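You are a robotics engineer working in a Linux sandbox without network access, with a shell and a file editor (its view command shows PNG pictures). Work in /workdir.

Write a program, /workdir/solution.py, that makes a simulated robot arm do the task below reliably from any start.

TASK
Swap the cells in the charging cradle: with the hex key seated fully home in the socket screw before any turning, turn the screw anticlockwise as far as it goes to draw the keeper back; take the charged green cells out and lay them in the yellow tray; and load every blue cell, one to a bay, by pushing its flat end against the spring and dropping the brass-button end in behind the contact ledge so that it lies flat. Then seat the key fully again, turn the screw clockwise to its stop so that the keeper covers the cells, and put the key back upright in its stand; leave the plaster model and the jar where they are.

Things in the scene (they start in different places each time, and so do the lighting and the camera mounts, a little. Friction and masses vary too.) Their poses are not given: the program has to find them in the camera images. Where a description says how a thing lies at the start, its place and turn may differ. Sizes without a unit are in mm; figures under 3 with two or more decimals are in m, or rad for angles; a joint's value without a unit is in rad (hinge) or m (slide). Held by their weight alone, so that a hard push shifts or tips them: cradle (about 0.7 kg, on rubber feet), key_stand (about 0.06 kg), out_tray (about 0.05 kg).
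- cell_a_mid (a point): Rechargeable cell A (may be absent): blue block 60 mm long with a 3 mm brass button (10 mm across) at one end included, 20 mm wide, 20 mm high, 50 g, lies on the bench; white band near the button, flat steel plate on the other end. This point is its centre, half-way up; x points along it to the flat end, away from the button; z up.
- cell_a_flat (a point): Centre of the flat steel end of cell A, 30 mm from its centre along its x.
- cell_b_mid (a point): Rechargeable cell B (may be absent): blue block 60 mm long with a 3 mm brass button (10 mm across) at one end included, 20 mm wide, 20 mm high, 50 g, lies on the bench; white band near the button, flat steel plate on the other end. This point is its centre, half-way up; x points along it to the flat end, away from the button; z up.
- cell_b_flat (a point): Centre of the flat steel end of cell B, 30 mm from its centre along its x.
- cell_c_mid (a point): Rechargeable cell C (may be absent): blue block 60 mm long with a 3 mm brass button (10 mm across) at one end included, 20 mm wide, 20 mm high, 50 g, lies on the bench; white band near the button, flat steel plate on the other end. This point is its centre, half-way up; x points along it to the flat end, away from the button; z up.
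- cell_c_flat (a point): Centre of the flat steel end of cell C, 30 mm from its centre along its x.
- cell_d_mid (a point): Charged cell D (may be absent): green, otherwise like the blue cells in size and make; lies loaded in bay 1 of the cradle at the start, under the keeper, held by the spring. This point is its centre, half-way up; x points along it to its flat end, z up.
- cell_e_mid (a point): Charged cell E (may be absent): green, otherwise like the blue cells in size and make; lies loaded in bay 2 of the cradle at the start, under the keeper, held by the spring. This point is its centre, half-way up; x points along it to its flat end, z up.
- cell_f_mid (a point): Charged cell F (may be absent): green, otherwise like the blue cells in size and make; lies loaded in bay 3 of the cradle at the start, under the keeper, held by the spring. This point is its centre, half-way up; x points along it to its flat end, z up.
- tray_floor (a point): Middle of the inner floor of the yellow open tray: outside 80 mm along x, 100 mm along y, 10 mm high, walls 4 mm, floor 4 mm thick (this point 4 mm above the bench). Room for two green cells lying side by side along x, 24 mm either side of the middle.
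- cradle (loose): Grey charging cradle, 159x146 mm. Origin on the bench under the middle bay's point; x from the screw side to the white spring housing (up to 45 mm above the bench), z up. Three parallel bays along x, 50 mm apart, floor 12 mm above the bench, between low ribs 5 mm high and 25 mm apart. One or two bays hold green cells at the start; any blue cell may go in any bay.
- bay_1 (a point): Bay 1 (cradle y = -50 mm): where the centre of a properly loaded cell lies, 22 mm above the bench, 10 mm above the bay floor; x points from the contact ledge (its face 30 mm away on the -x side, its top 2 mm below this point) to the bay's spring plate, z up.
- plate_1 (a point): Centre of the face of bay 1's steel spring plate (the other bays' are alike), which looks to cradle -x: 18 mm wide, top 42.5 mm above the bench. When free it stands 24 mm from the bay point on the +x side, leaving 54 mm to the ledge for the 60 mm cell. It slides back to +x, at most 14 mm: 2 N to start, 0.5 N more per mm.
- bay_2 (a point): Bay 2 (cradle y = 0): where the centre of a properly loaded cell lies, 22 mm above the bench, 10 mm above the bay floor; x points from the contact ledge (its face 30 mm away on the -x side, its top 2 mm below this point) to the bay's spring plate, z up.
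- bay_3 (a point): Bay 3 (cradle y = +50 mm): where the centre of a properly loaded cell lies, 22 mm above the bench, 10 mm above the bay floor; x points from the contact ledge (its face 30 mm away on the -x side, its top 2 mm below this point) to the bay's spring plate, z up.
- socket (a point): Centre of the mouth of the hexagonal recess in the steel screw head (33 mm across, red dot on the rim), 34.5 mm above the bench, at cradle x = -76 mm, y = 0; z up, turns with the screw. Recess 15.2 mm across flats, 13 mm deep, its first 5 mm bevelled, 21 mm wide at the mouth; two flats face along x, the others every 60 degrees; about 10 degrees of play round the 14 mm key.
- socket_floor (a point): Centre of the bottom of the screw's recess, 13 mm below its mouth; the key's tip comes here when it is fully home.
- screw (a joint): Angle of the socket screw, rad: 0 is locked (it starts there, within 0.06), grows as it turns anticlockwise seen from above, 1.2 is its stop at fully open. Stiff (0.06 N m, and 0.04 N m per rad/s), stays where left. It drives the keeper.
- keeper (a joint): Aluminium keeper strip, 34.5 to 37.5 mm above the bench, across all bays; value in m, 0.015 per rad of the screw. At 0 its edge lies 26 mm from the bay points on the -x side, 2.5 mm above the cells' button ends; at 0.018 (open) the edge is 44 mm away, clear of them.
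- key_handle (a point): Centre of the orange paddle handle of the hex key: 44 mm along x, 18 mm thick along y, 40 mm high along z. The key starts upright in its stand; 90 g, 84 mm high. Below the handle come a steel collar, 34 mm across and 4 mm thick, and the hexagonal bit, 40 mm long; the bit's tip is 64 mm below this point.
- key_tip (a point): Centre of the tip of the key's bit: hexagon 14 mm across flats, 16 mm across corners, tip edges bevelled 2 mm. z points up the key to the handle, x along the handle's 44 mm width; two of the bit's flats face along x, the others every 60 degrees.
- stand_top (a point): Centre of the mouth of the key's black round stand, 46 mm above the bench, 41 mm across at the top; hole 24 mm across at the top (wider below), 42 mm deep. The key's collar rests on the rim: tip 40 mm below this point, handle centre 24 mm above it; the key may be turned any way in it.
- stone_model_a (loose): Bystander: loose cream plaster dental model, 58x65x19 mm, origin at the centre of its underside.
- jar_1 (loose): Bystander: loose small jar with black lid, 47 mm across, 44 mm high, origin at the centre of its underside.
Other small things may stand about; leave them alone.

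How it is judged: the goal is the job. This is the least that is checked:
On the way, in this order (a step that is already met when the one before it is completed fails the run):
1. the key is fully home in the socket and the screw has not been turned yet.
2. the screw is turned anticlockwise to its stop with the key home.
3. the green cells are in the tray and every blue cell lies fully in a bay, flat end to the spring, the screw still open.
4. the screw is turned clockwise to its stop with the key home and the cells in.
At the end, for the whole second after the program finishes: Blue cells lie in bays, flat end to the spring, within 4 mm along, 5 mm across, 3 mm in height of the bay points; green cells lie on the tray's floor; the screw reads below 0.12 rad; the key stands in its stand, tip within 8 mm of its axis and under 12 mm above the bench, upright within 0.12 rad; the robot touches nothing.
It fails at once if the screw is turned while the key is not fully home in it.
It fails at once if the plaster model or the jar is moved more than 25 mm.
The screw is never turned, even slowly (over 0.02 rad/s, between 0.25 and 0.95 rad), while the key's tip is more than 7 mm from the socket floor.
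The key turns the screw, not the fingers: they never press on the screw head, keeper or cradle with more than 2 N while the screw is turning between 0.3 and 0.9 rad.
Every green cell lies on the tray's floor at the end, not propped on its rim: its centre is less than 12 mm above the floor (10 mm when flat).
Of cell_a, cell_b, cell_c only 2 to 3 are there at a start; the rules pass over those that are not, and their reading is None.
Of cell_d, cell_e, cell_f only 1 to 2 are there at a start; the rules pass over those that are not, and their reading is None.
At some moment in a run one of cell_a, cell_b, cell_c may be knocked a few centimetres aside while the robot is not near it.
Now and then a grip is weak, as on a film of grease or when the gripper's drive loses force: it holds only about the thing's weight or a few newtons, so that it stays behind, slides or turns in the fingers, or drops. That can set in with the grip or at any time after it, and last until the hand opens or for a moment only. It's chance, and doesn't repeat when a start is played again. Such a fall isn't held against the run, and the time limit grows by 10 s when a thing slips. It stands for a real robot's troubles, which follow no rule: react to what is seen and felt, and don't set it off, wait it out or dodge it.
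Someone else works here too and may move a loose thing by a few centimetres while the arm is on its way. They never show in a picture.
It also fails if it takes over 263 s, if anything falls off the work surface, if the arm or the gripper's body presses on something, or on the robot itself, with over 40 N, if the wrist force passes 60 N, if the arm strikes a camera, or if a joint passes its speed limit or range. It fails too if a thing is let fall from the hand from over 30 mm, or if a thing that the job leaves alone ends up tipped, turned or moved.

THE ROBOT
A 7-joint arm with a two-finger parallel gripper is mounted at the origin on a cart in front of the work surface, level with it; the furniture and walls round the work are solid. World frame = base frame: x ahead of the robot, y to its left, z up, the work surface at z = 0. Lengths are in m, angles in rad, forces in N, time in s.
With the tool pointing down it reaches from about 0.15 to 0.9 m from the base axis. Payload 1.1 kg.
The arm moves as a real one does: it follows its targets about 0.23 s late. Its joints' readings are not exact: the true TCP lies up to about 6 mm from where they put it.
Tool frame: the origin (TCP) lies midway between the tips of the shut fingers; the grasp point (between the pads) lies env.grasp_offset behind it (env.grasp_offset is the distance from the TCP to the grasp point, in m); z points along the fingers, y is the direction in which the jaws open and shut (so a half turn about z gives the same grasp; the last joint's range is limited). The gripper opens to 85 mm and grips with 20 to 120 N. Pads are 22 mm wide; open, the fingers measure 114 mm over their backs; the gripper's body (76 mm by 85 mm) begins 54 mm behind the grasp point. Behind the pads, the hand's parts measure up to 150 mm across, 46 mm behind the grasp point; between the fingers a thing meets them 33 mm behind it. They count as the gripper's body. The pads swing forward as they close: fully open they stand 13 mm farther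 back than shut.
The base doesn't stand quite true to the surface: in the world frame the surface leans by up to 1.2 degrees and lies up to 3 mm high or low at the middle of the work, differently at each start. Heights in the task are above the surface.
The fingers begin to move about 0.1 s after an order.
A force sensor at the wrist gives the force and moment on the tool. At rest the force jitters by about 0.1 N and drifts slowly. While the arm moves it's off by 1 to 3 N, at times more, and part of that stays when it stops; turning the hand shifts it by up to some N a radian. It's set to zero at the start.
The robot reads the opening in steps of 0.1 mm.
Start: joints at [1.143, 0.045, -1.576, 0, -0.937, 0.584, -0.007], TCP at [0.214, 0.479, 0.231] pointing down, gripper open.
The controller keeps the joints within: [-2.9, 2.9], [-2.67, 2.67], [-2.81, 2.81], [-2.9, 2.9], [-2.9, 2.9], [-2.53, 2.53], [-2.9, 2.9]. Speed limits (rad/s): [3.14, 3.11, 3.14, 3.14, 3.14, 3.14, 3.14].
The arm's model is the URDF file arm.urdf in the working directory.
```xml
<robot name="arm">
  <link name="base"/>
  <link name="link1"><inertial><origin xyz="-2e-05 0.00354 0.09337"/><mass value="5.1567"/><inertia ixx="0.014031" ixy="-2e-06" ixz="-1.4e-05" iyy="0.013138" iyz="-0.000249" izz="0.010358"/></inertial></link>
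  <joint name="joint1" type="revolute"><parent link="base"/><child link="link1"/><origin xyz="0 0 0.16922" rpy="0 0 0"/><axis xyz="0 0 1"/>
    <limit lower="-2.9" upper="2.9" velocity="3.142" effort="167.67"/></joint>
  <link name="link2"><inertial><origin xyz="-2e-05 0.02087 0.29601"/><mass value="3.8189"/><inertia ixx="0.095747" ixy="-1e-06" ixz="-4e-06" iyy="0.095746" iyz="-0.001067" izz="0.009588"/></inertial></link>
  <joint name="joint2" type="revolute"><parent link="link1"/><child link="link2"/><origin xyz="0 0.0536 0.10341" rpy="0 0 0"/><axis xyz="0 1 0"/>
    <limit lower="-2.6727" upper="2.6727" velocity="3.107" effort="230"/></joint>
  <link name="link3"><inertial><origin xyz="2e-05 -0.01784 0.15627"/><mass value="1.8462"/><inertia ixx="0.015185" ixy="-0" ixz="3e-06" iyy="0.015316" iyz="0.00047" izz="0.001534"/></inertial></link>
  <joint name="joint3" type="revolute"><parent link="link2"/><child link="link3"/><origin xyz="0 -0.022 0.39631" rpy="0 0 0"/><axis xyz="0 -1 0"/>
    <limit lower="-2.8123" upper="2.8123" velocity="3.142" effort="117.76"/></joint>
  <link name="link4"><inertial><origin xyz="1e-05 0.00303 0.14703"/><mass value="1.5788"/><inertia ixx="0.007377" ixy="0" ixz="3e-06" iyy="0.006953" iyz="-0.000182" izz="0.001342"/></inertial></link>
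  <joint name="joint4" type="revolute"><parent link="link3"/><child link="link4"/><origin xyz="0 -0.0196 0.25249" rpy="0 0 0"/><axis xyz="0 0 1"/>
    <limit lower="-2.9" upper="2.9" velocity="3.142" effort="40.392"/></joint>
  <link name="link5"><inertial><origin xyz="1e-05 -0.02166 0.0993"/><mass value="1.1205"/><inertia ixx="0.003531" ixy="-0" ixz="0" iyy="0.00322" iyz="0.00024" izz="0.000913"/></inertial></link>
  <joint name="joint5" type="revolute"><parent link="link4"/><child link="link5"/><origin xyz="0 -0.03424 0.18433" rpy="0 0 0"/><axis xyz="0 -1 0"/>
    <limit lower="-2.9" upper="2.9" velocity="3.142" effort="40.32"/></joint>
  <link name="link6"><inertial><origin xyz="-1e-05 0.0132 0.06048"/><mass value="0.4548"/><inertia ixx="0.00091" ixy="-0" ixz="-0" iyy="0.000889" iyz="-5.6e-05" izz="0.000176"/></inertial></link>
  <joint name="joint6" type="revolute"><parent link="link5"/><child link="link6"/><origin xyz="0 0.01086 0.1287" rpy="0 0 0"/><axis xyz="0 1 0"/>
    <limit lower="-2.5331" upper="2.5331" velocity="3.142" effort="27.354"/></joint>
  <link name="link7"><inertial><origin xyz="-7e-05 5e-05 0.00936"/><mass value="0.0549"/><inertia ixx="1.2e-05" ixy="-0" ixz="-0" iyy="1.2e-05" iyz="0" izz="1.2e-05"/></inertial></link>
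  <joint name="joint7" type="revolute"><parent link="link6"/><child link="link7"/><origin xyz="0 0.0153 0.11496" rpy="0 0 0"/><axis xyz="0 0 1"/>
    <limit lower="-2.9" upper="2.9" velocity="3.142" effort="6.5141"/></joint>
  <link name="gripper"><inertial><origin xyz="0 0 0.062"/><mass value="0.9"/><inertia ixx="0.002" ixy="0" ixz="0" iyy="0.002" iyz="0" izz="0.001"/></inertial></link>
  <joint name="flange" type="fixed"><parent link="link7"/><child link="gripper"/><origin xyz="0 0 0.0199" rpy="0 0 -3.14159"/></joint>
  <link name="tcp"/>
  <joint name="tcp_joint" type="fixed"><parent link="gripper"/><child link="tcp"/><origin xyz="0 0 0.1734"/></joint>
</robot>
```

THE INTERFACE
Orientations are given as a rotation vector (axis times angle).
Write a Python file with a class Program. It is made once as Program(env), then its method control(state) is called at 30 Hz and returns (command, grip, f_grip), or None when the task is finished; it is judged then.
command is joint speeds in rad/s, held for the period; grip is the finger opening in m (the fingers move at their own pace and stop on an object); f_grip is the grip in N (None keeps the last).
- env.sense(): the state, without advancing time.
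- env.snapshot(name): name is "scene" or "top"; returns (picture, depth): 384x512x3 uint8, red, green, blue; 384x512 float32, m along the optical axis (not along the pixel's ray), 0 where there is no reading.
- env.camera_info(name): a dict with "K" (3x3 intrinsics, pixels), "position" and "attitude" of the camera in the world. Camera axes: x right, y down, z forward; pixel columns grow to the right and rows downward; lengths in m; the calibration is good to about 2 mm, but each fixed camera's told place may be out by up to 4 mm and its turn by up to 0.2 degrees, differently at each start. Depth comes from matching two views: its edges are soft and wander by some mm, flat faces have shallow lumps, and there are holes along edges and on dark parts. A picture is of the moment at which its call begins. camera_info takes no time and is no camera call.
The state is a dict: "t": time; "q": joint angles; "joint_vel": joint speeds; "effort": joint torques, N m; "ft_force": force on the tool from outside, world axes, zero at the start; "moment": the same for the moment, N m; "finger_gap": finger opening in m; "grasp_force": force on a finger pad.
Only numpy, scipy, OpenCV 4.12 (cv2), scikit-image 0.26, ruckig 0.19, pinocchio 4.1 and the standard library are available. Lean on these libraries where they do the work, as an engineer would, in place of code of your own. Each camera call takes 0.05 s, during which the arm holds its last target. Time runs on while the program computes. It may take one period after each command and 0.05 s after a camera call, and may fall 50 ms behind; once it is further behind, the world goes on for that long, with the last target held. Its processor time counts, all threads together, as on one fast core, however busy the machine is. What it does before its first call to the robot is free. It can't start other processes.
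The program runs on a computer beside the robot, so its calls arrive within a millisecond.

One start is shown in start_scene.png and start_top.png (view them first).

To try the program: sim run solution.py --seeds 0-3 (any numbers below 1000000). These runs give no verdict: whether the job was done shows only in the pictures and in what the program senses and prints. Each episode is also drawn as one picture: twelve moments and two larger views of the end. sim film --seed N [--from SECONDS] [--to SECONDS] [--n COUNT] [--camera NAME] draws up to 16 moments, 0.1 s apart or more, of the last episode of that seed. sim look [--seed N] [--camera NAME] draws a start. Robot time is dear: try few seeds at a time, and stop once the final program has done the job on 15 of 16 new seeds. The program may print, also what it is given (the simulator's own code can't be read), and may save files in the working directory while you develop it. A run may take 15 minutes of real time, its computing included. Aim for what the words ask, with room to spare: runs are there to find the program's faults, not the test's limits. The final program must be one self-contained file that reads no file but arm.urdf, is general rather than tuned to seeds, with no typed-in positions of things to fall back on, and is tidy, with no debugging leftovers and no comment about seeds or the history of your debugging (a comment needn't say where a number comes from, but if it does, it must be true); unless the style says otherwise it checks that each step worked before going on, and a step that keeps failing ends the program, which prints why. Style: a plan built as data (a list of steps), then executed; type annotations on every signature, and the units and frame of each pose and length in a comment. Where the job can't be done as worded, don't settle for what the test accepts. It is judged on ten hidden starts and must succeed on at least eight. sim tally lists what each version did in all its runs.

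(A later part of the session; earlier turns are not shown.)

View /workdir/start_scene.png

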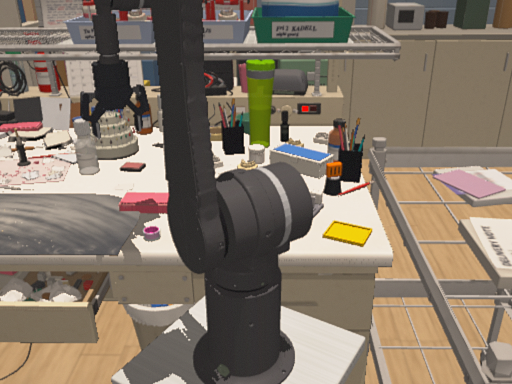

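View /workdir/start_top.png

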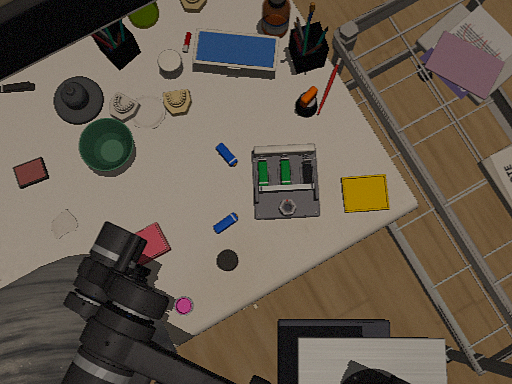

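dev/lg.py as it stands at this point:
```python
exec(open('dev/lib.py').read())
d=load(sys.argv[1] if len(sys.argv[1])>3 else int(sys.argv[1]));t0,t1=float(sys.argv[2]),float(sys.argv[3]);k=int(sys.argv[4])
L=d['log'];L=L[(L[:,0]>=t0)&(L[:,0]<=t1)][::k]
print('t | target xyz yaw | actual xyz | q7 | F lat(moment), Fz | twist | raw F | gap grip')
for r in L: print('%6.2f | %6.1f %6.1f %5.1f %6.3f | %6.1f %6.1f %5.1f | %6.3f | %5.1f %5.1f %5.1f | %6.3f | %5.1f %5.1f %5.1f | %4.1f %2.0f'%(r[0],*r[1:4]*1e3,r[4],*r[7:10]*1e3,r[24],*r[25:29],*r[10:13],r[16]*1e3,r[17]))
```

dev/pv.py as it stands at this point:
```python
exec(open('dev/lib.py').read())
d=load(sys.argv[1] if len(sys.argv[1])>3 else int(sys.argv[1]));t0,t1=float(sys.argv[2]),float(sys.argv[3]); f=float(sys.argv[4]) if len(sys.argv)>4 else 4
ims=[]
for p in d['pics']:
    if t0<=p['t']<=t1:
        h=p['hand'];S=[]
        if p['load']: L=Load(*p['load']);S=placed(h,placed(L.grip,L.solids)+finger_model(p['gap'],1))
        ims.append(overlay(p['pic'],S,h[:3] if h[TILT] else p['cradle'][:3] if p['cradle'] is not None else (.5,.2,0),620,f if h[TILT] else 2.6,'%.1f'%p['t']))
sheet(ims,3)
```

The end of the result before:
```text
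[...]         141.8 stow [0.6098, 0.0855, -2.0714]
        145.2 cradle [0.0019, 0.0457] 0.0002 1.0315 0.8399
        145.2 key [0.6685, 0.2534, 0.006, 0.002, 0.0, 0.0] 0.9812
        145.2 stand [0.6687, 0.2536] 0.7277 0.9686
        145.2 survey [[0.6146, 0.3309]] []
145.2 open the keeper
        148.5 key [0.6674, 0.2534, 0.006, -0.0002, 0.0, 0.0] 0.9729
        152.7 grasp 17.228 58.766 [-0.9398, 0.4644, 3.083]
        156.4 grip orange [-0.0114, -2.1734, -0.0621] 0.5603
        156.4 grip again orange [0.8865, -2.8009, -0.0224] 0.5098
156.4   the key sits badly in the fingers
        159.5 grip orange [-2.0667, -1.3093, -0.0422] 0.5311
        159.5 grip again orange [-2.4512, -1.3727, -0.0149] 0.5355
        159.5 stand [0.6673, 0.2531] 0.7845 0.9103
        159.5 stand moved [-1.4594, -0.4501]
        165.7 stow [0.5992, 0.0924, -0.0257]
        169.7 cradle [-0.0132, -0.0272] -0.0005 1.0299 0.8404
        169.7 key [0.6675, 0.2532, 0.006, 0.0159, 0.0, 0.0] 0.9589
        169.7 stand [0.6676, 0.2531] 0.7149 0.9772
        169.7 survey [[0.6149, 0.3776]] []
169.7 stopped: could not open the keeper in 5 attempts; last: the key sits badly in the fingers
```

```bash
cd /workdir; python dev/lg.py -1 28.4 38.5 3 | cut -c1-110; python dev/lg.py -1 102.6 108 3 | cut -c1-110; python dev/pv.py -1 20 160 9
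```

```text
t | target xyz yaw | actual xyz | q7 | F lat(moment), Fz | twist | raw F | gap grip
 28.40 |  420.6  208.8  73.8 -0.196 |  421.1  209.0  76.6 |  0.635 |  -0.0   0.0   0.1 | -0.011 |   1.0  -1.3 
 28.50 |  420.6  208.8  72.8 -0.196 |  421.1  209.0  75.7 |  0.635 |  -0.0   0.1  -0.2 | -0.002 |   0.9  -1.6 
 28.60 |  420.6  208.8  71.9 -0.196 |  421.2  209.0  74.8 |  0.635 |  -0.0   0.0  -0.7 | -0.011 |   1.5  -1.3 
 28.70 |  420.6  208.8  78.2 -0.196 |  421.3  209.0  74.4 |  0.635 |  -1.7  -1.2  10.2 |  0.007 |  -0.2  -2.4 
 28.80 |  420.5  208.7  75.5 -0.195 |  421.3  209.0  74.4 |  0.635 |  -2.0  -1.3  10.6 | -0.003 |  -0.2  -2.4 
 28.90 |  420.3  208.6  75.7 -0.180 |  421.3  209.0  74.4 |  0.635 |  -1.9  -1.3  10.7 |  0.003 |  -0.4  -2.6 
 29.00 |  420.2  208.5  75.9 -0.150 |  421.2  209.0  74.4 |  0.632 |  -1.3  -0.8  10.4 |  0.003 |   0.6  -2.1 
 29.10 |  420.1  208.4  76.1 -0.105 |  421.3  209.0  74.5 |  0.619 |  -1.4  -0.9   6.0 | -0.013 |   0.3  -2.0 
 29.20 |  420.0  208.4  76.3 -0.045 |  421.4  209.0  74.4 |  0.595 |  -0.9  -1.5   6.1 | -0.024 |   0.2  -3.5 
 29.30 |  419.9  208.2  76.5  0.020 |  421.3  209.0  74.5 |  0.556 |  -0.1  -2.4   5.3 | -0.040 |   0.3  -3.8 
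 29.40 |  419.9  207.9  76.6  0.085 |  421.2  208.8  74.5 |  0.505 |   0.3  -2.3   4.0 | -0.042 |   0.5  -3.6 
 29.50 |  420.0  207.7  76.7  0.150 |  421.1  208.6  74.5 |  0.447 |   0.7  -2.7   2.8 | -0.020 |   1.0  -2.5 
 29.60 |  420.1  207.5  76.7  0.215 |  421.0  208.5  74.5 |  0.385 |   1.1  -2.9   0.8 | -0.051 |   1.2  -3.2 
 29.70 |  420.2  207.2  76.7  0.280 |  421.0  208.4  74.5 |  0.321 |   1.4  -3.1   0.2 | -0.079 |   3.0  -3.8 
 29.80 |  420.3  206.9  76.7  0.345 |  421.0  208.3  74.5 |  0.256 |   1.5  -3.2   1.3 | -0.067 |   2.1  -3.0 
 29.90 |  420.5  206.6  76.7  0.410 |  421.0  208.3  74.5 |  0.191 |   1.7  -3.5  -0.1 | -0.079 |   2.9  -3.4 
 30.00 |  420.6  206.3  76.7  0.475 |  421.1  208.2  74.5 |  0.125 |   1.7  -3.5   0.1 | -0.072 |   2.5  -3.7 
 30.10 |  420.7  206.1  76.7  0.540 |  421.1  208.1  74.5 |  0.060 |   1.0  -1.8   2.0 | -0.080 |   1.1  -3.0 
 30.20 |  420.8  206.0  76.7  0.605 |  421.2  207.9  74.6 | -0.006 |   0.5  -0.7   1.3 | -0.069 |   1.0  -1.6 
 30.30 |  420.8  205.9  76.7  0.670 |  421.3  207.8  74.5 | -0.071 |   0.0   0.1   0.9 | -0.071 |   1.7  -0.5 
 30.40 |  420.8  206.0  76.7  0.735 |  421.3  207.7  74.5 | -0.137 |  -0.1   0.2   1.0 | -0.081 |   1.2  -0.1 
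 30.50 |  420.8  206.0  76.7  0.800 |  421.4  207.7  74.5 | -0.202 |   0.1   0.2   0.9 | -0.070 |   0.9   0.1 
 30.60 |  420.8  206.0  76.7  0.865 |  421.4  207.6  74.6 | -0.267 |   0.3  -0.3   1.2 | -0.088 |   1.0  -0.9 
 30.70 |  420.8  205.9  76.7  0.930 |  421.5  207.6  74.6 | -0.332 |   0.6  -0.7   1.2 | -0.100 |   0.5  -0.4 
 30.80 |  420.9  205.8  76.7  0.995 |  421.5  207.6  74.6 | -0.397 |   0.7  -0.9   1.0 | -0.077 |   0.7  -0.7 
 30.90 |  421.0  205.8  76.7  1.057 |  421.6  207.5  74.6 | -0.462 |   0.7  -0.9   1.1 | -0.082 |   0.8  -1.2 
 31.00 |  421.0  205.7  76.7  1.108 |  421.6  207.5  74.6 | -0.527 |   0.7  -0.7   1.1 | -0.077 |   0.6  -0.6 
 31.10 |  421.1  205.6  76.7  1.149 |  421.7  207.4  74.6 | -0.587 |   0.6  -0.4   1.2 | -0.080 |   0.5  -0.7 
 31.20 |  421.1  205.6  76.7  1.183 |  421.7  207.4  74.6 | -0.641 |   0.5  -0.3   0.4 | -0.062 |   0.6  -0.1 
 31.30 |  421.2  205.6  76.7  1.213 |  421.8  207.3  74.6 | -0.687 |   0.5  -0.1  -0.3 | -0.050 |   0.7   0.6 
 31.40 |  421.2  205.6  76.7  1.243 |  421.8  207.3  74.6 | -0.726 |   0.5   0.2   0.0 | -0.080 |   0.1  -0.1 
 31.50 |  421.3  205.6  76.7  1.273 |  421.9  207.3  74.6 | -0.760 |   0.6   0.1   0.0 | -0.060 |  -0.1   0.4 
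 31.60 |  421.3  205.6  76.7  1.303 |  421.9  207.3  74.6 | -0.792 |   0.6   0.1  -0.3 | -0.067 |   0.2  -0.4 
 31.70 |  421.4  205.6  76.7  1.333 |  421.9  207.3  74.6 | -0.823 |   0.8   0.1  -0.7 | -0.058 |   0.6   0.3 
 31.80 |  421.4  205.7  76.7  1.363 |  422.0  207.3  74.6 | -0.853 |   0.8   0.0  -0.7 | -0.065 |   0.8  -0.0 
 31.90 |  421.5  205.7  76.7  1.393 |  422.0  207.3  74.6 | -0.884 |   0.9   0.1  -1.5 | -0.069 |   0.6  -0.0 
 32.00 |  421.6  205.7  76.7  1.423 |  422.0  207.3  74.6 | -0.914 |   0.9   0.3  -1.0 | -0.098 |   0.6   0.3 
 32.10 |  421.7  205.7  76.7  1.453 |  422.0  207.3  74.6 | -0.944 |   0.7   0.2  -0.9 | -0.111 |   0.3   0.3 
 32.20 |  421.7  205.7  76.7  1.483 |  422.1  207.2  74.6 | -0.974 |   1.0   0.4  -0.8 | -0.108 |   0.6   0.2 
 32.30 |  421.8  205.7  76.7  1.513 |  422.1  207.2  74.6 | -1.004 |   1.0   0.3  -1.0 | -0.135 |   1.1   0.2 
 32.40 |  421.9  205.8  76.7  1.543 |  422.1  207.2  74.6 | -1.034 |   0.8   0.3  -0.6 | -0.120 |   0.4   0.8 
 32.50 |  422.0  205.8  76.7  1.573 |  422.2  207.2  74.6 | -1.064 |   0.9   0.3  -0.5 | -0.120 |   0.4   1.2 
 32.60 |  422.1  205.8  76.7  1.603 |  422.2  207.2  74.6 | -1.094 |   1.0   0.2  -0.3 | -0.099 |   0.3  -0.6 
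 32.70 |  422.2  205.9  76.7  1.633 |  422.2  207.2  74.6 | -1.124 |   1.1   0.3  -0.2 | -0.083 |   0.9   0.4 
 32.80 |  422.3  205.9  76.7  1.663 |  422.3  207.2  74.6 | -1.154 |   1.0   0.3  -0.5 | -0.094 |   0.3   0.1 
 32.90 |  422.4  205.9  76.7  1.693 |  422.3  207.2  74.6 | -1.184 |   1.1   0.4  -0.5 | -0.098 |   0.5   0.2 
 33.00 |  422.5  206.0  76.7  1.723 |  422.3  207.2  74.6 | -1.214 |   1.1   0.5  -0.1 | -0.075 |   0.0   0.2 
 33.10 |  422.6  206.0  76.7  1.706 |  422.3  207.3  74.6 | -1.244 |   1.2   0.4   0.1 | -0.044 |   0.4   1.0 
 33.20 |  422.7  206.1  76.7  1.666 |  422.4  207.1  74.7 | -1.265 |   1.4   2.7  -1.3 | -0.058 |   1.0   2.5 
 33.30 |  422.8  206.4  76.7  1.626 |  422.1  206.5  74.7 | -1.263 |   1.5   2.8  -1.5 | -0.004 |   1.1   2.9 
 33.40 |  422.9  206.6  76.7  1.586 |  421.7  205.8  74.7 | -1.241 |   1.0   1.1  -4.1 |  0.074 |  -0.0   1.2 
 33.50 |  422.9  206.7  76.6  1.546 |  421.8  205.6  75.0 | -1.209 |  -0.5   1.7  -3.9 |  0.076 |  -1.2   2.2 
 33.60 |  422.9  206.8  76.4  1.519 |  421.8  205.6  75.2 | -1.172 |  -0.8   1.4  -4.4 |  0.089 |  -0.7   1.0 
 33.70 |  422.8  207.0  76.2  1.519 |  421.8  205.6  75.2 | -1.136 |  -1.1   1.5  -3.6 |  0.094 |  -1.2   1.6 
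 33.80 |  422.6  207.1  76.0  1.519 |  421.8  205.7  75.3 | -1.111 |  -1.8   0.6  -3.5 |  0.076 |  -1.4   0.2 
 33.90 |  422.5  207.1  75.8  1.519 |  422.1  205.9  75.6 | -1.097 |  -1.9   0.2  -3.4 |  0.079 |  -1.9  -0.3 
 34.00 |  422.4  207.1  73.5  1.519 |  422.4  206.2  76.0 | -1.091 |  -1.8   0.3  -3.6 |  0.079 |  -1.9  -0.3 
 34.10 |  422.4  207.1  73.9  1.526 |  422.4  206.3  76.1 | -1.088 |  -1.5   0.1  -4.1 |  0.066 |  -1.9  -0.1 
 34.20 |  422.2  207.1  73.9  1.546 |  422.4  206.3  76.1 | -1.087 |  -1.8  -0.1  -4.2 |  0.072 |  -2.0  -0.2 
 34.30 |  422.0  207.1  73.9  1.564 |  422.7  206.6  76.0 | -1.093 |  -2.2   0.1  -4.2 |  0.035 |  -2.6  -0.0 
 34.40 |  421.8  207.1  73.9  1.565 |  422.9  206.8  76.0 | -1.106 |  -2.5  -0.1  -4.2 | -0.001 |  -2.6  -0.4 
 34.50 |  421.6  207.1  73.9  1.560 |  423.1  206.9  76.0 | -1.118 |  -2.5  -0.1  -3.4 | -0.019 |  -2.7  -0.2 
 34.60 |  421.4  207.1  73.9  1.558 |  423.3  207.2  76.1 | -1.123 |  -2.1  -0.4  -3.6 | -0.011 |  -2.5  -0.7 
 34.70 |  421.2  207.0  74.3  1.555 |  423.6  207.6  76.1 | -1.125 |  -1.9  -0.4  -3.3 | -0.008 |  -2.2  -0.2 
 34.80 |  421.2  207.0  73.8  1.555 |  423.4  207.7  75.7 | -1.125 |  -0.7  -0.8  -4.0 | -0.006 |  -1.2  -0.4 
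 34.90 |  421.2  207.0  73.8  1.555 |  423.3  207.8  75.3 | -1.123 |   0.4  -0.7  -4.1 |  0.003 |  -0.5  -0.7 
 35.00 |  421.2  206.9  73.8  1.551 |  423.1  207.8  75.0 | -1.121 |   1.2  -0.8  -4.6 | -0.006 |   0.7  -0.7 
 35.10 |  421.4  206.9  73.8  1.551 |  423.1  207.7  74.8 | -1.120 |   1.6  -0.5  -3.3 |  0.000 |   1.4  -0.5 
 35.20 |  421.6  206.8  73.8  1.551 |  423.1  207.7  74.8 | -1.118 |   1.8  -0.5  -3.1 |  0.014 |   1.1  -0.3 
 35.30 |  421.7  206.8  73.8  1.555 |  423.1  207.7  74.8 | -1.117 |   2.0  -0.4  -2.7 |  0.017 |   1.1  -0.4 
 35.40 |  421.9  206.7  73.8  1.559 |  423.1  207.7  74.8 | -1.117 |   2.0  -0.5  -2.8 |  0.016 |   1.3  -0.5 
 35.50 |  422.1  206.7  74.3  1.563 |  423.1  207.7  74.8 | -1.119 |   2.0  -0.5  -2.4 | -0.001 |   1.3  -0.6 
 35.60 |  422.3  206.7  75.6  1.563 |  423.1  207.7  74.8 | -1.123 |   2.0  -0.4  -2.5 | -0.008 |   1.1  -0.6 
 35.70 |  422.4  206.6  77.0  1.563 |  423.1  207.7  74.8 | -1.126 |   1.9  -0.4  -2.5 | -0.018 |   1.1  -0.6 
 35.80 |  422.7  206.6  78.3  1.563 |  422.9  207.7  74.8 | -1.128 |   2.7   0.4  -3.0 | -0.022 |   2.1   0.3 
 35.90 |  422.9  206.7  79.7  1.563 |  422.1  207.3  74.8 | -1.129 |   2.5   0.9  -2.1 | -0.001 |   1.7   0.6 
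 36.00 |  423.0  206.7  67.6  1.563 |  420.5  206.5  75.0 | -1.130 |   1.4   0.3  -3.8 |  0.024 |   0.7   0.1 
 36.10 |  423.0  206.8  72.9  1.567 |  420.4  206.3  75.2 | -1.130 |  -0.2   1.0  -3.0 |  0.024 |  -0.7   0.8 
 36.20 |  422.8  206.9  72.9  1.580 |  420.4  206.2  74.7 | -1.131 |  -2.4   0.8   5.1 |  0.036 |  -2.7   0.3 
 36.30 |  422.5  206.9  73.1  1.594 |  420.6  206.3  74.6 | -1.135 |  -4.9   0.2   6.5 |  0.028 |  -4.9   0.0 
 36.40 |  422.0  206.9  73.3  1.605 |  420.6  206.2  74.5 | -1.144 |  -5.0  -0.0   5.7 |  0.007 |  -5.1   0.1 
 36.50 |  421.6  206.9  73.5  1.611 |  420.7  206.3  74.5 | -1.155 |  -5.6  -0.5   5.2 |  0.019 |  -5.6  -0.5 
 36.60 |  421.1  206.8  73.7  1.616 |  420.7  206.3  74.5 | -1.164 |  -5.9  -0.8   5.0 |  0.002 |  -6.0  -0.5 
 36.70 |  420.6  206.7  74.3  1.617 |  420.7  206.3  74.5 | -1.172 |  -5.7  -0.8   4.8 |  0.006 |  -6.2  -0.9 
 36.80 |  420.1  206.6  75.7  1.617 |  420.7  206.3  74.5 | -1.177 |  -5.6  -0.9   4.5 |  0.006 |  -5.9  -0.9 
 36.90 |  419.6  206.6  77.0  1.617 |  420.7  206.3  74.5 | -1.179 |  -5.4  -0.9   3.4 |  0.003 |  -5.6  -0.9 
 37.00 |  419.4  206.5  70.0  1.617 |  421.3  206.6  74.9 | -1.181 |  -2.1   0.3  -3.7 |  0.014 |  -2.1   0.3 
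 37.10 |  419.4  206.6  72.7  1.620 |  421.2  206.5  74.8 | -1.181 |  -2.0   0.6  -3.3 |  0.026 |  -2.3   0.1 
 37.20 |  419.0  206.6  72.9  1.635 |  421.2  206.5  74.5 | -1.182 |  -4.2   0.2   7.2 |  0.029 |  -4.3  -0.5 
 37.30 |  418.7  206.6  73.1  1.649 |  421.2  206.5  74.5 | -1.187 |  -3.6   0.2   6.2 |  0.035 |  -3.8  -0.4 
 37.40 |  418.4  206.6  73.3  1.653 |  421.1  206.6  74.5 | -1.196 |  -2.4  -0.8   5.4 |  0.012 |  -2.6  -1.2 
 37.50 |  418.3  206.4  73.5  1.648 |  420.9  206.7  74.5 | -1.205 |  -0.8  -2.6   5.2 | -0.023 |  -0.9  -3.4 
 37.60 |  418.3  206.1  73.7  1.648 |  420.8  206.9  74.5 | -1.210 |   1.1  -3.9   4.1 | -0.005 |   0.4  -4.0 
 37.70 |  418.4  205.8  73.8  1.644 |  420.7  206.9  74.5 | -1.212 |   2.5  -4.1   3.2 | -0.004 |   1.8  -4.4 
 37.80 |  418.4  205.8  78.1  1.644 |  420.6  206.9  74.6 | -1.212 |   3.6  -3.6   1.9 | -0.012 |   2.8  -3.7 
 37.90 |  418.4  205.8  93.8  1.644 |  420.5  206.9  74.8 | -1.211 |   1.4  -1.7  -2.4 | -0.001 |   0.3  -2.1 
 38.00 |  418.4  205.8 113.6  1.644 |  419.5  206.5  77.4 | -1.210 |   3.3   1.0  -3.8 |  0.013 |   2.9   1.5 
 38.10 |  418.4  205.8 126.6  1.644 |  415.7  205.0  87.8 | -1.209 |  -0.5  -0.0   0.7 |  0.007 |  -1.1  -0.8 
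 38.20 |  418.4  205.8 128.9  1.644 |  417.4  206.1 104.5 | -1.209 |  -0.3   0.2   1.6 |  0.025 |  -0.8  -0.1 
 38.30 |  418.7  205.8 128.9  1.642 |  419.4  207.3 118.5 | -1.209 |  -0.2   0.2   0.3 |  0.005 |  -0.5   0.8 
 38.40 |  422.4  205.2 128.9  1.613 |  419.4  207.4 125.2 | -1.208 |  -0.3   0.2   0.7 |  0.004 |  -1.1  -0.5 
 38.50 |  432.5  203.5 128.9  1.536 |  419.3  206.5 127.4 | -1.206 |  -0.3   0.3  -0.3 |  0.018 |  -1.1   0.3 
t | target xyz yaw | actual xyz | q7 | F lat(moment), Fz | twist | raw F | gap grip
102.60 |  399.0  211.2  72.6 -0.229 |  399.2  212.2  75.5 |  0.695 |   2.4  -1.6   1.5 | -0.005 |   3.0  -3.3 
102.70 |  399.2  211.1  71.7 -0.229 |  399.2  212.2  74.6 |  0.695 |   2.3  -1.4   2.1 |  0.009 |   3.0  -2.7 
102.80 |  399.2  211.1  78.2 -0.229 |  399.5  212.1  74.3 |  0.694 |  -0.8  -0.3  13.9 |  0.000 |   0.2  -1.5 
102.90 |  399.1  211.1  75.6 -0.224 |  399.5  212.0  74.3 |  0.694 |  -1.3   1.1  13.7 |  0.010 |  -0.2  -0.2 
103.00 |  399.0  211.2  75.8 -0.204 |  399.5  212.0  74.3 |  0.692 |  -1.4   1.3  13.5 | -0.003 |  -0.7   0.0 
103.10 |  398.9  211.4  76.0 -0.169 |  399.5  212.0  74.4 |  0.686 |  -0.9   1.6  11.5 | -0.002 |   0.1   0.1 
103.20 |  398.9  211.5  76.2 -0.119 |  399.5  212.0  74.5 |  0.670 |  -0.5   0.4   6.5 | -0.000 |   0.8  -0.8 
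103.30 |  398.9  211.5  76.4 -0.056 |  399.6  212.0  74.5 |  0.641 |  -0.2  -0.3   7.6 | -0.013 |   0.8  -1.1 
103.40 |  398.9  211.4  76.6  0.005 |  399.7  212.0  74.5 |  0.598 |   0.4  -0.6   5.5 | -0.033 |   1.2  -2.5 
103.50 |  399.0  211.3  76.7  0.055 |  399.7  212.0  74.5 |  0.545 |   1.3  -1.1   3.8 | -0.022 |   2.5  -2.4 
103.60 |  399.1  211.2  76.7  0.095 |  399.8  212.0  74.6 |  0.491 |   2.0  -1.8   1.8 | -0.030 |   2.4  -3.4 
103.70 |  399.3  211.0  76.7  0.127 |  399.8  212.0  74.6 |  0.441 |   2.4  -2.1   1.9 | -0.029 |   3.1  -2.5 
103.80 |  399.5  210.9  76.7  0.157 |  399.9  211.9  74.6 |  0.397 |   1.6  -0.6   2.7 | -0.075 |   3.4  -1.4 
103.90 |  399.6  210.9  76.7  0.187 |  399.9  211.8  74.6 |  0.359 |   0.9   0.6   2.7 | -0.065 |   2.0  -0.5 
104.00 |  399.7  211.0  76.7  0.217 |  400.0  211.8  74.6 |  0.325 |   0.5   1.4   2.7 | -0.061 |   2.1   0.6 
104.10 |  399.7  211.2  76.7  0.247 |  400.0  211.8  74.6 |  0.293 |   0.2   1.7   1.7 | -0.067 |   1.2   1.1 
104.20 |  399.7  211.3  76.7  0.277 |  400.0  211.8  74.6 |  0.263 |   0.0   1.8   2.0 | -0.081 |   0.9   0.9 
104.30 |  399.7  211.5  76.7  0.307 |  400.0  211.8  74.6 |  0.232 |  -0.1   2.0   1.7 | -0.084 |   1.0   1.6 
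104.40 |  399.7  211.7  76.7  0.337 |  399.9  211.8  74.7 |  0.202 |   0.8   2.3  -1.9 | -0.094 |   2.4   1.8 
104.50 |  399.9  211.7  76.7  0.367 |  399.2  211.3  74.8 |  0.172 |   1.6  -0.5  -3.6 | -0.088 |   2.4  -1.4 
104.60 |  400.0  211.7  76.5  0.397 |  399.1  211.1  75.4 |  0.142 |   1.2  -0.2  -4.9 | -0.099 |   1.9  -0.9 
104.70 |  400.0  211.7  76.3  0.427 |  399.2  211.0  75.8 |  0.112 |   0.4   0.1  -4.2 | -0.119 |   0.1  -0.6 
104.80 |  400.1  211.7  76.1  0.457 |  399.2  211.0  75.9 |  0.082 |   0.2  -0.1  -3.8 | -0.119 |   0.5  -0.0 
104.90 |  400.1  211.7  75.9  0.487 |  399.2  211.0  75.9 |  0.052 |   0.0  -0.2  -4.5 | -0.111 |   1.2  -0.7 
105.00 |  400.1  211.6  75.7  0.517 |  399.2  211.1  75.9 |  0.022 |  -0.2  -0.2  -3.7 | -0.120 |   0.7  -1.2 
105.10 |  400.0  211.6  75.5  0.547 |  399.3  211.1  75.9 | -0.008 |  -0.6  -0.2  -3.3 | -0.106 |   0.0  -0.2 
105.20 |  399.9  211.6  75.3  0.577 |  399.3  211.1  76.0 | -0.038 |  -0.9  -0.3  -3.9 | -0.089 |   0.2  -0.5 
105.30 |  399.8  211.6  75.1  0.607 |  399.3  211.1  76.0 | -0.068 |  -1.3  -0.6  -3.8 | -0.086 |  -0.2  -1.2 
105.40 |  399.7  211.5  74.9  0.637 |  399.2  211.2  75.8 | -0.098 |  -1.6  -0.4  -3.4 | -0.057 |  -0.6  -0.7 
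105.50 |  399.5  211.5  74.7  0.667 |  399.2  211.2  75.6 | -0.128 |  -2.0  -0.7  -3.8 | -0.060 |  -1.4  -1.3 
105.60 |  399.4  211.4  74.5  0.651 |  399.3  211.4  75.5 | -0.158 |  -2.2  -0.4  -3.0 | -0.045 |  -1.0  -0.7 
105.70 |  399.1  211.4  74.3  0.611 |  399.4  211.4  75.5 | -0.179 |  -3.0  -0.7  -1.0 | -0.026 |  -1.6  -0.9 
105.80 |  398.8  211.3  74.1  0.571 |  399.4  211.4  75.4 | -0.176 |  -3.7  -0.9   1.7 | -0.020 |  -2.8  -1.2 
105.90 |  398.4  211.2  73.9  0.531 |  399.5  211.5  75.3 | -0.153 |  -4.4  -1.3   5.2 |  0.077 |  -2.9  -2.1 
106.00 |  398.0  211.0  73.7  0.491 |  399.5  211.5  75.3 | -0.121 |  -4.7  -1.6   8.4 |  0.091 |  -3.9  -1.6 
106.10 |  397.6  210.9  73.5  0.464 |  399.5  211.4  75.2 | -0.085 |  -4.2  -1.7   7.7 |  0.102 |  -3.8  -1.8 
106.20 |  397.3  210.7  73.3  0.464 |  399.4  211.4  75.2 | -0.048 |  -3.6  -1.8   8.9 |  0.096 |  -3.3  -2.1 
106.30 |  397.0  210.6  73.1  0.464 |  399.3  211.4  75.2 | -0.024 |  -3.0  -1.7   8.4 |  0.089 |  -1.5  -2.3 
106.40 |  396.8  210.4  72.9  0.464 |  399.3  211.3  75.2 | -0.011 |  -2.3  -1.5   9.0 |  0.066 |  -1.5  -1.9 
106.50 |  396.6  210.3  74.2  0.464 |  399.2  211.3  75.2 | -0.005 |  -1.8  -1.2   9.2 |  0.082 |  -0.5  -1.6 
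106.60 |  396.5  210.2  75.6  0.464 |  399.1  211.2  75.3 | -0.002 |  -0.7  -0.6   5.5 |  0.051 |   0.3  -1.1 
106.70 |  396.5  210.2  76.9  0.464 |  399.0  211.2  75.4 | -0.001 |   0.4  -0.3   1.0 |  0.071 |   1.0  -0.6 
106.80 |  396.5  210.2  71.6  0.464 |  398.8  211.1  75.6 | -0.000 |   1.9   0.3  -4.6 |  0.065 |   2.7  -0.1 
106.90 |  396.6  210.2  73.5  0.471 |  398.7  211.1  75.6 |  0.000 |   1.6   0.6  -3.9 |  0.074 |   2.3   0.3 
107.00 |  396.7  210.3  73.5  0.491 |  398.7  211.1  75.4 |  0.000 |   1.1   0.6   1.2 |  0.050 |   1.7  -0.1 
107.10 |  396.8  210.3  73.5  0.507 |  398.7  211.0  75.4 | -0.007 |   1.5   0.8   2.0 |  0.032 |   2.6   0.2 
107.20 |  397.0  210.4  73.5  0.504 |  398.7  211.0  75.4 | -0.020 |   1.8   0.9   1.7 | -0.034 |   3.1   0.7 
107.30 |  397.1  210.5  73.5  0.489 |  398.6  211.0  75.4 | -0.030 |   2.0   1.3   1.8 | -0.053 |   2.6   1.0 
107.40 |  397.3  210.6  73.5  0.470 |  398.6  211.0  75.4 | -0.032 |   2.2   1.4   1.7 | -0.049 |   3.0   0.9 
107.50 |  397.5  210.8  74.0  0.462 |  398.6  211.0  75.3 | -0.025 |   2.4   1.4   5.9 | -0.003 |   3.4   1.1 
107.60 |  397.8  210.9  75.3  0.462 |  398.6  211.0  75.1 | -0.014 |   2.9   1.6  10.6 |  0.031 |   3.4   0.7 
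107.70 |  398.0  211.1  76.7  0.462 |  398.6  211.0  75.1 | -0.006 |   3.0   1.7  10.0 |  0.062 |   3.6   1.0 
107.80 |  398.3  211.2  78.1  0.462 |  398.6  211.0  75.1 | -0.002 |   2.7   1.4   7.0 |  0.064 |   3.1   0.9 
107.90 |  398.6  211.4  79.4  0.462 |  398.5  210.9  75.3 |  0.001 |   4.1   1.9  -0.6 |  0.058 |   4.6   1.4 
108.00 |  398.7  211.4  68.8  0.462 |  396.2  209.8  75.4 |  0.002 |   1.5   0.2  -4.0 |  0.068 |   1.6  -0.7
```

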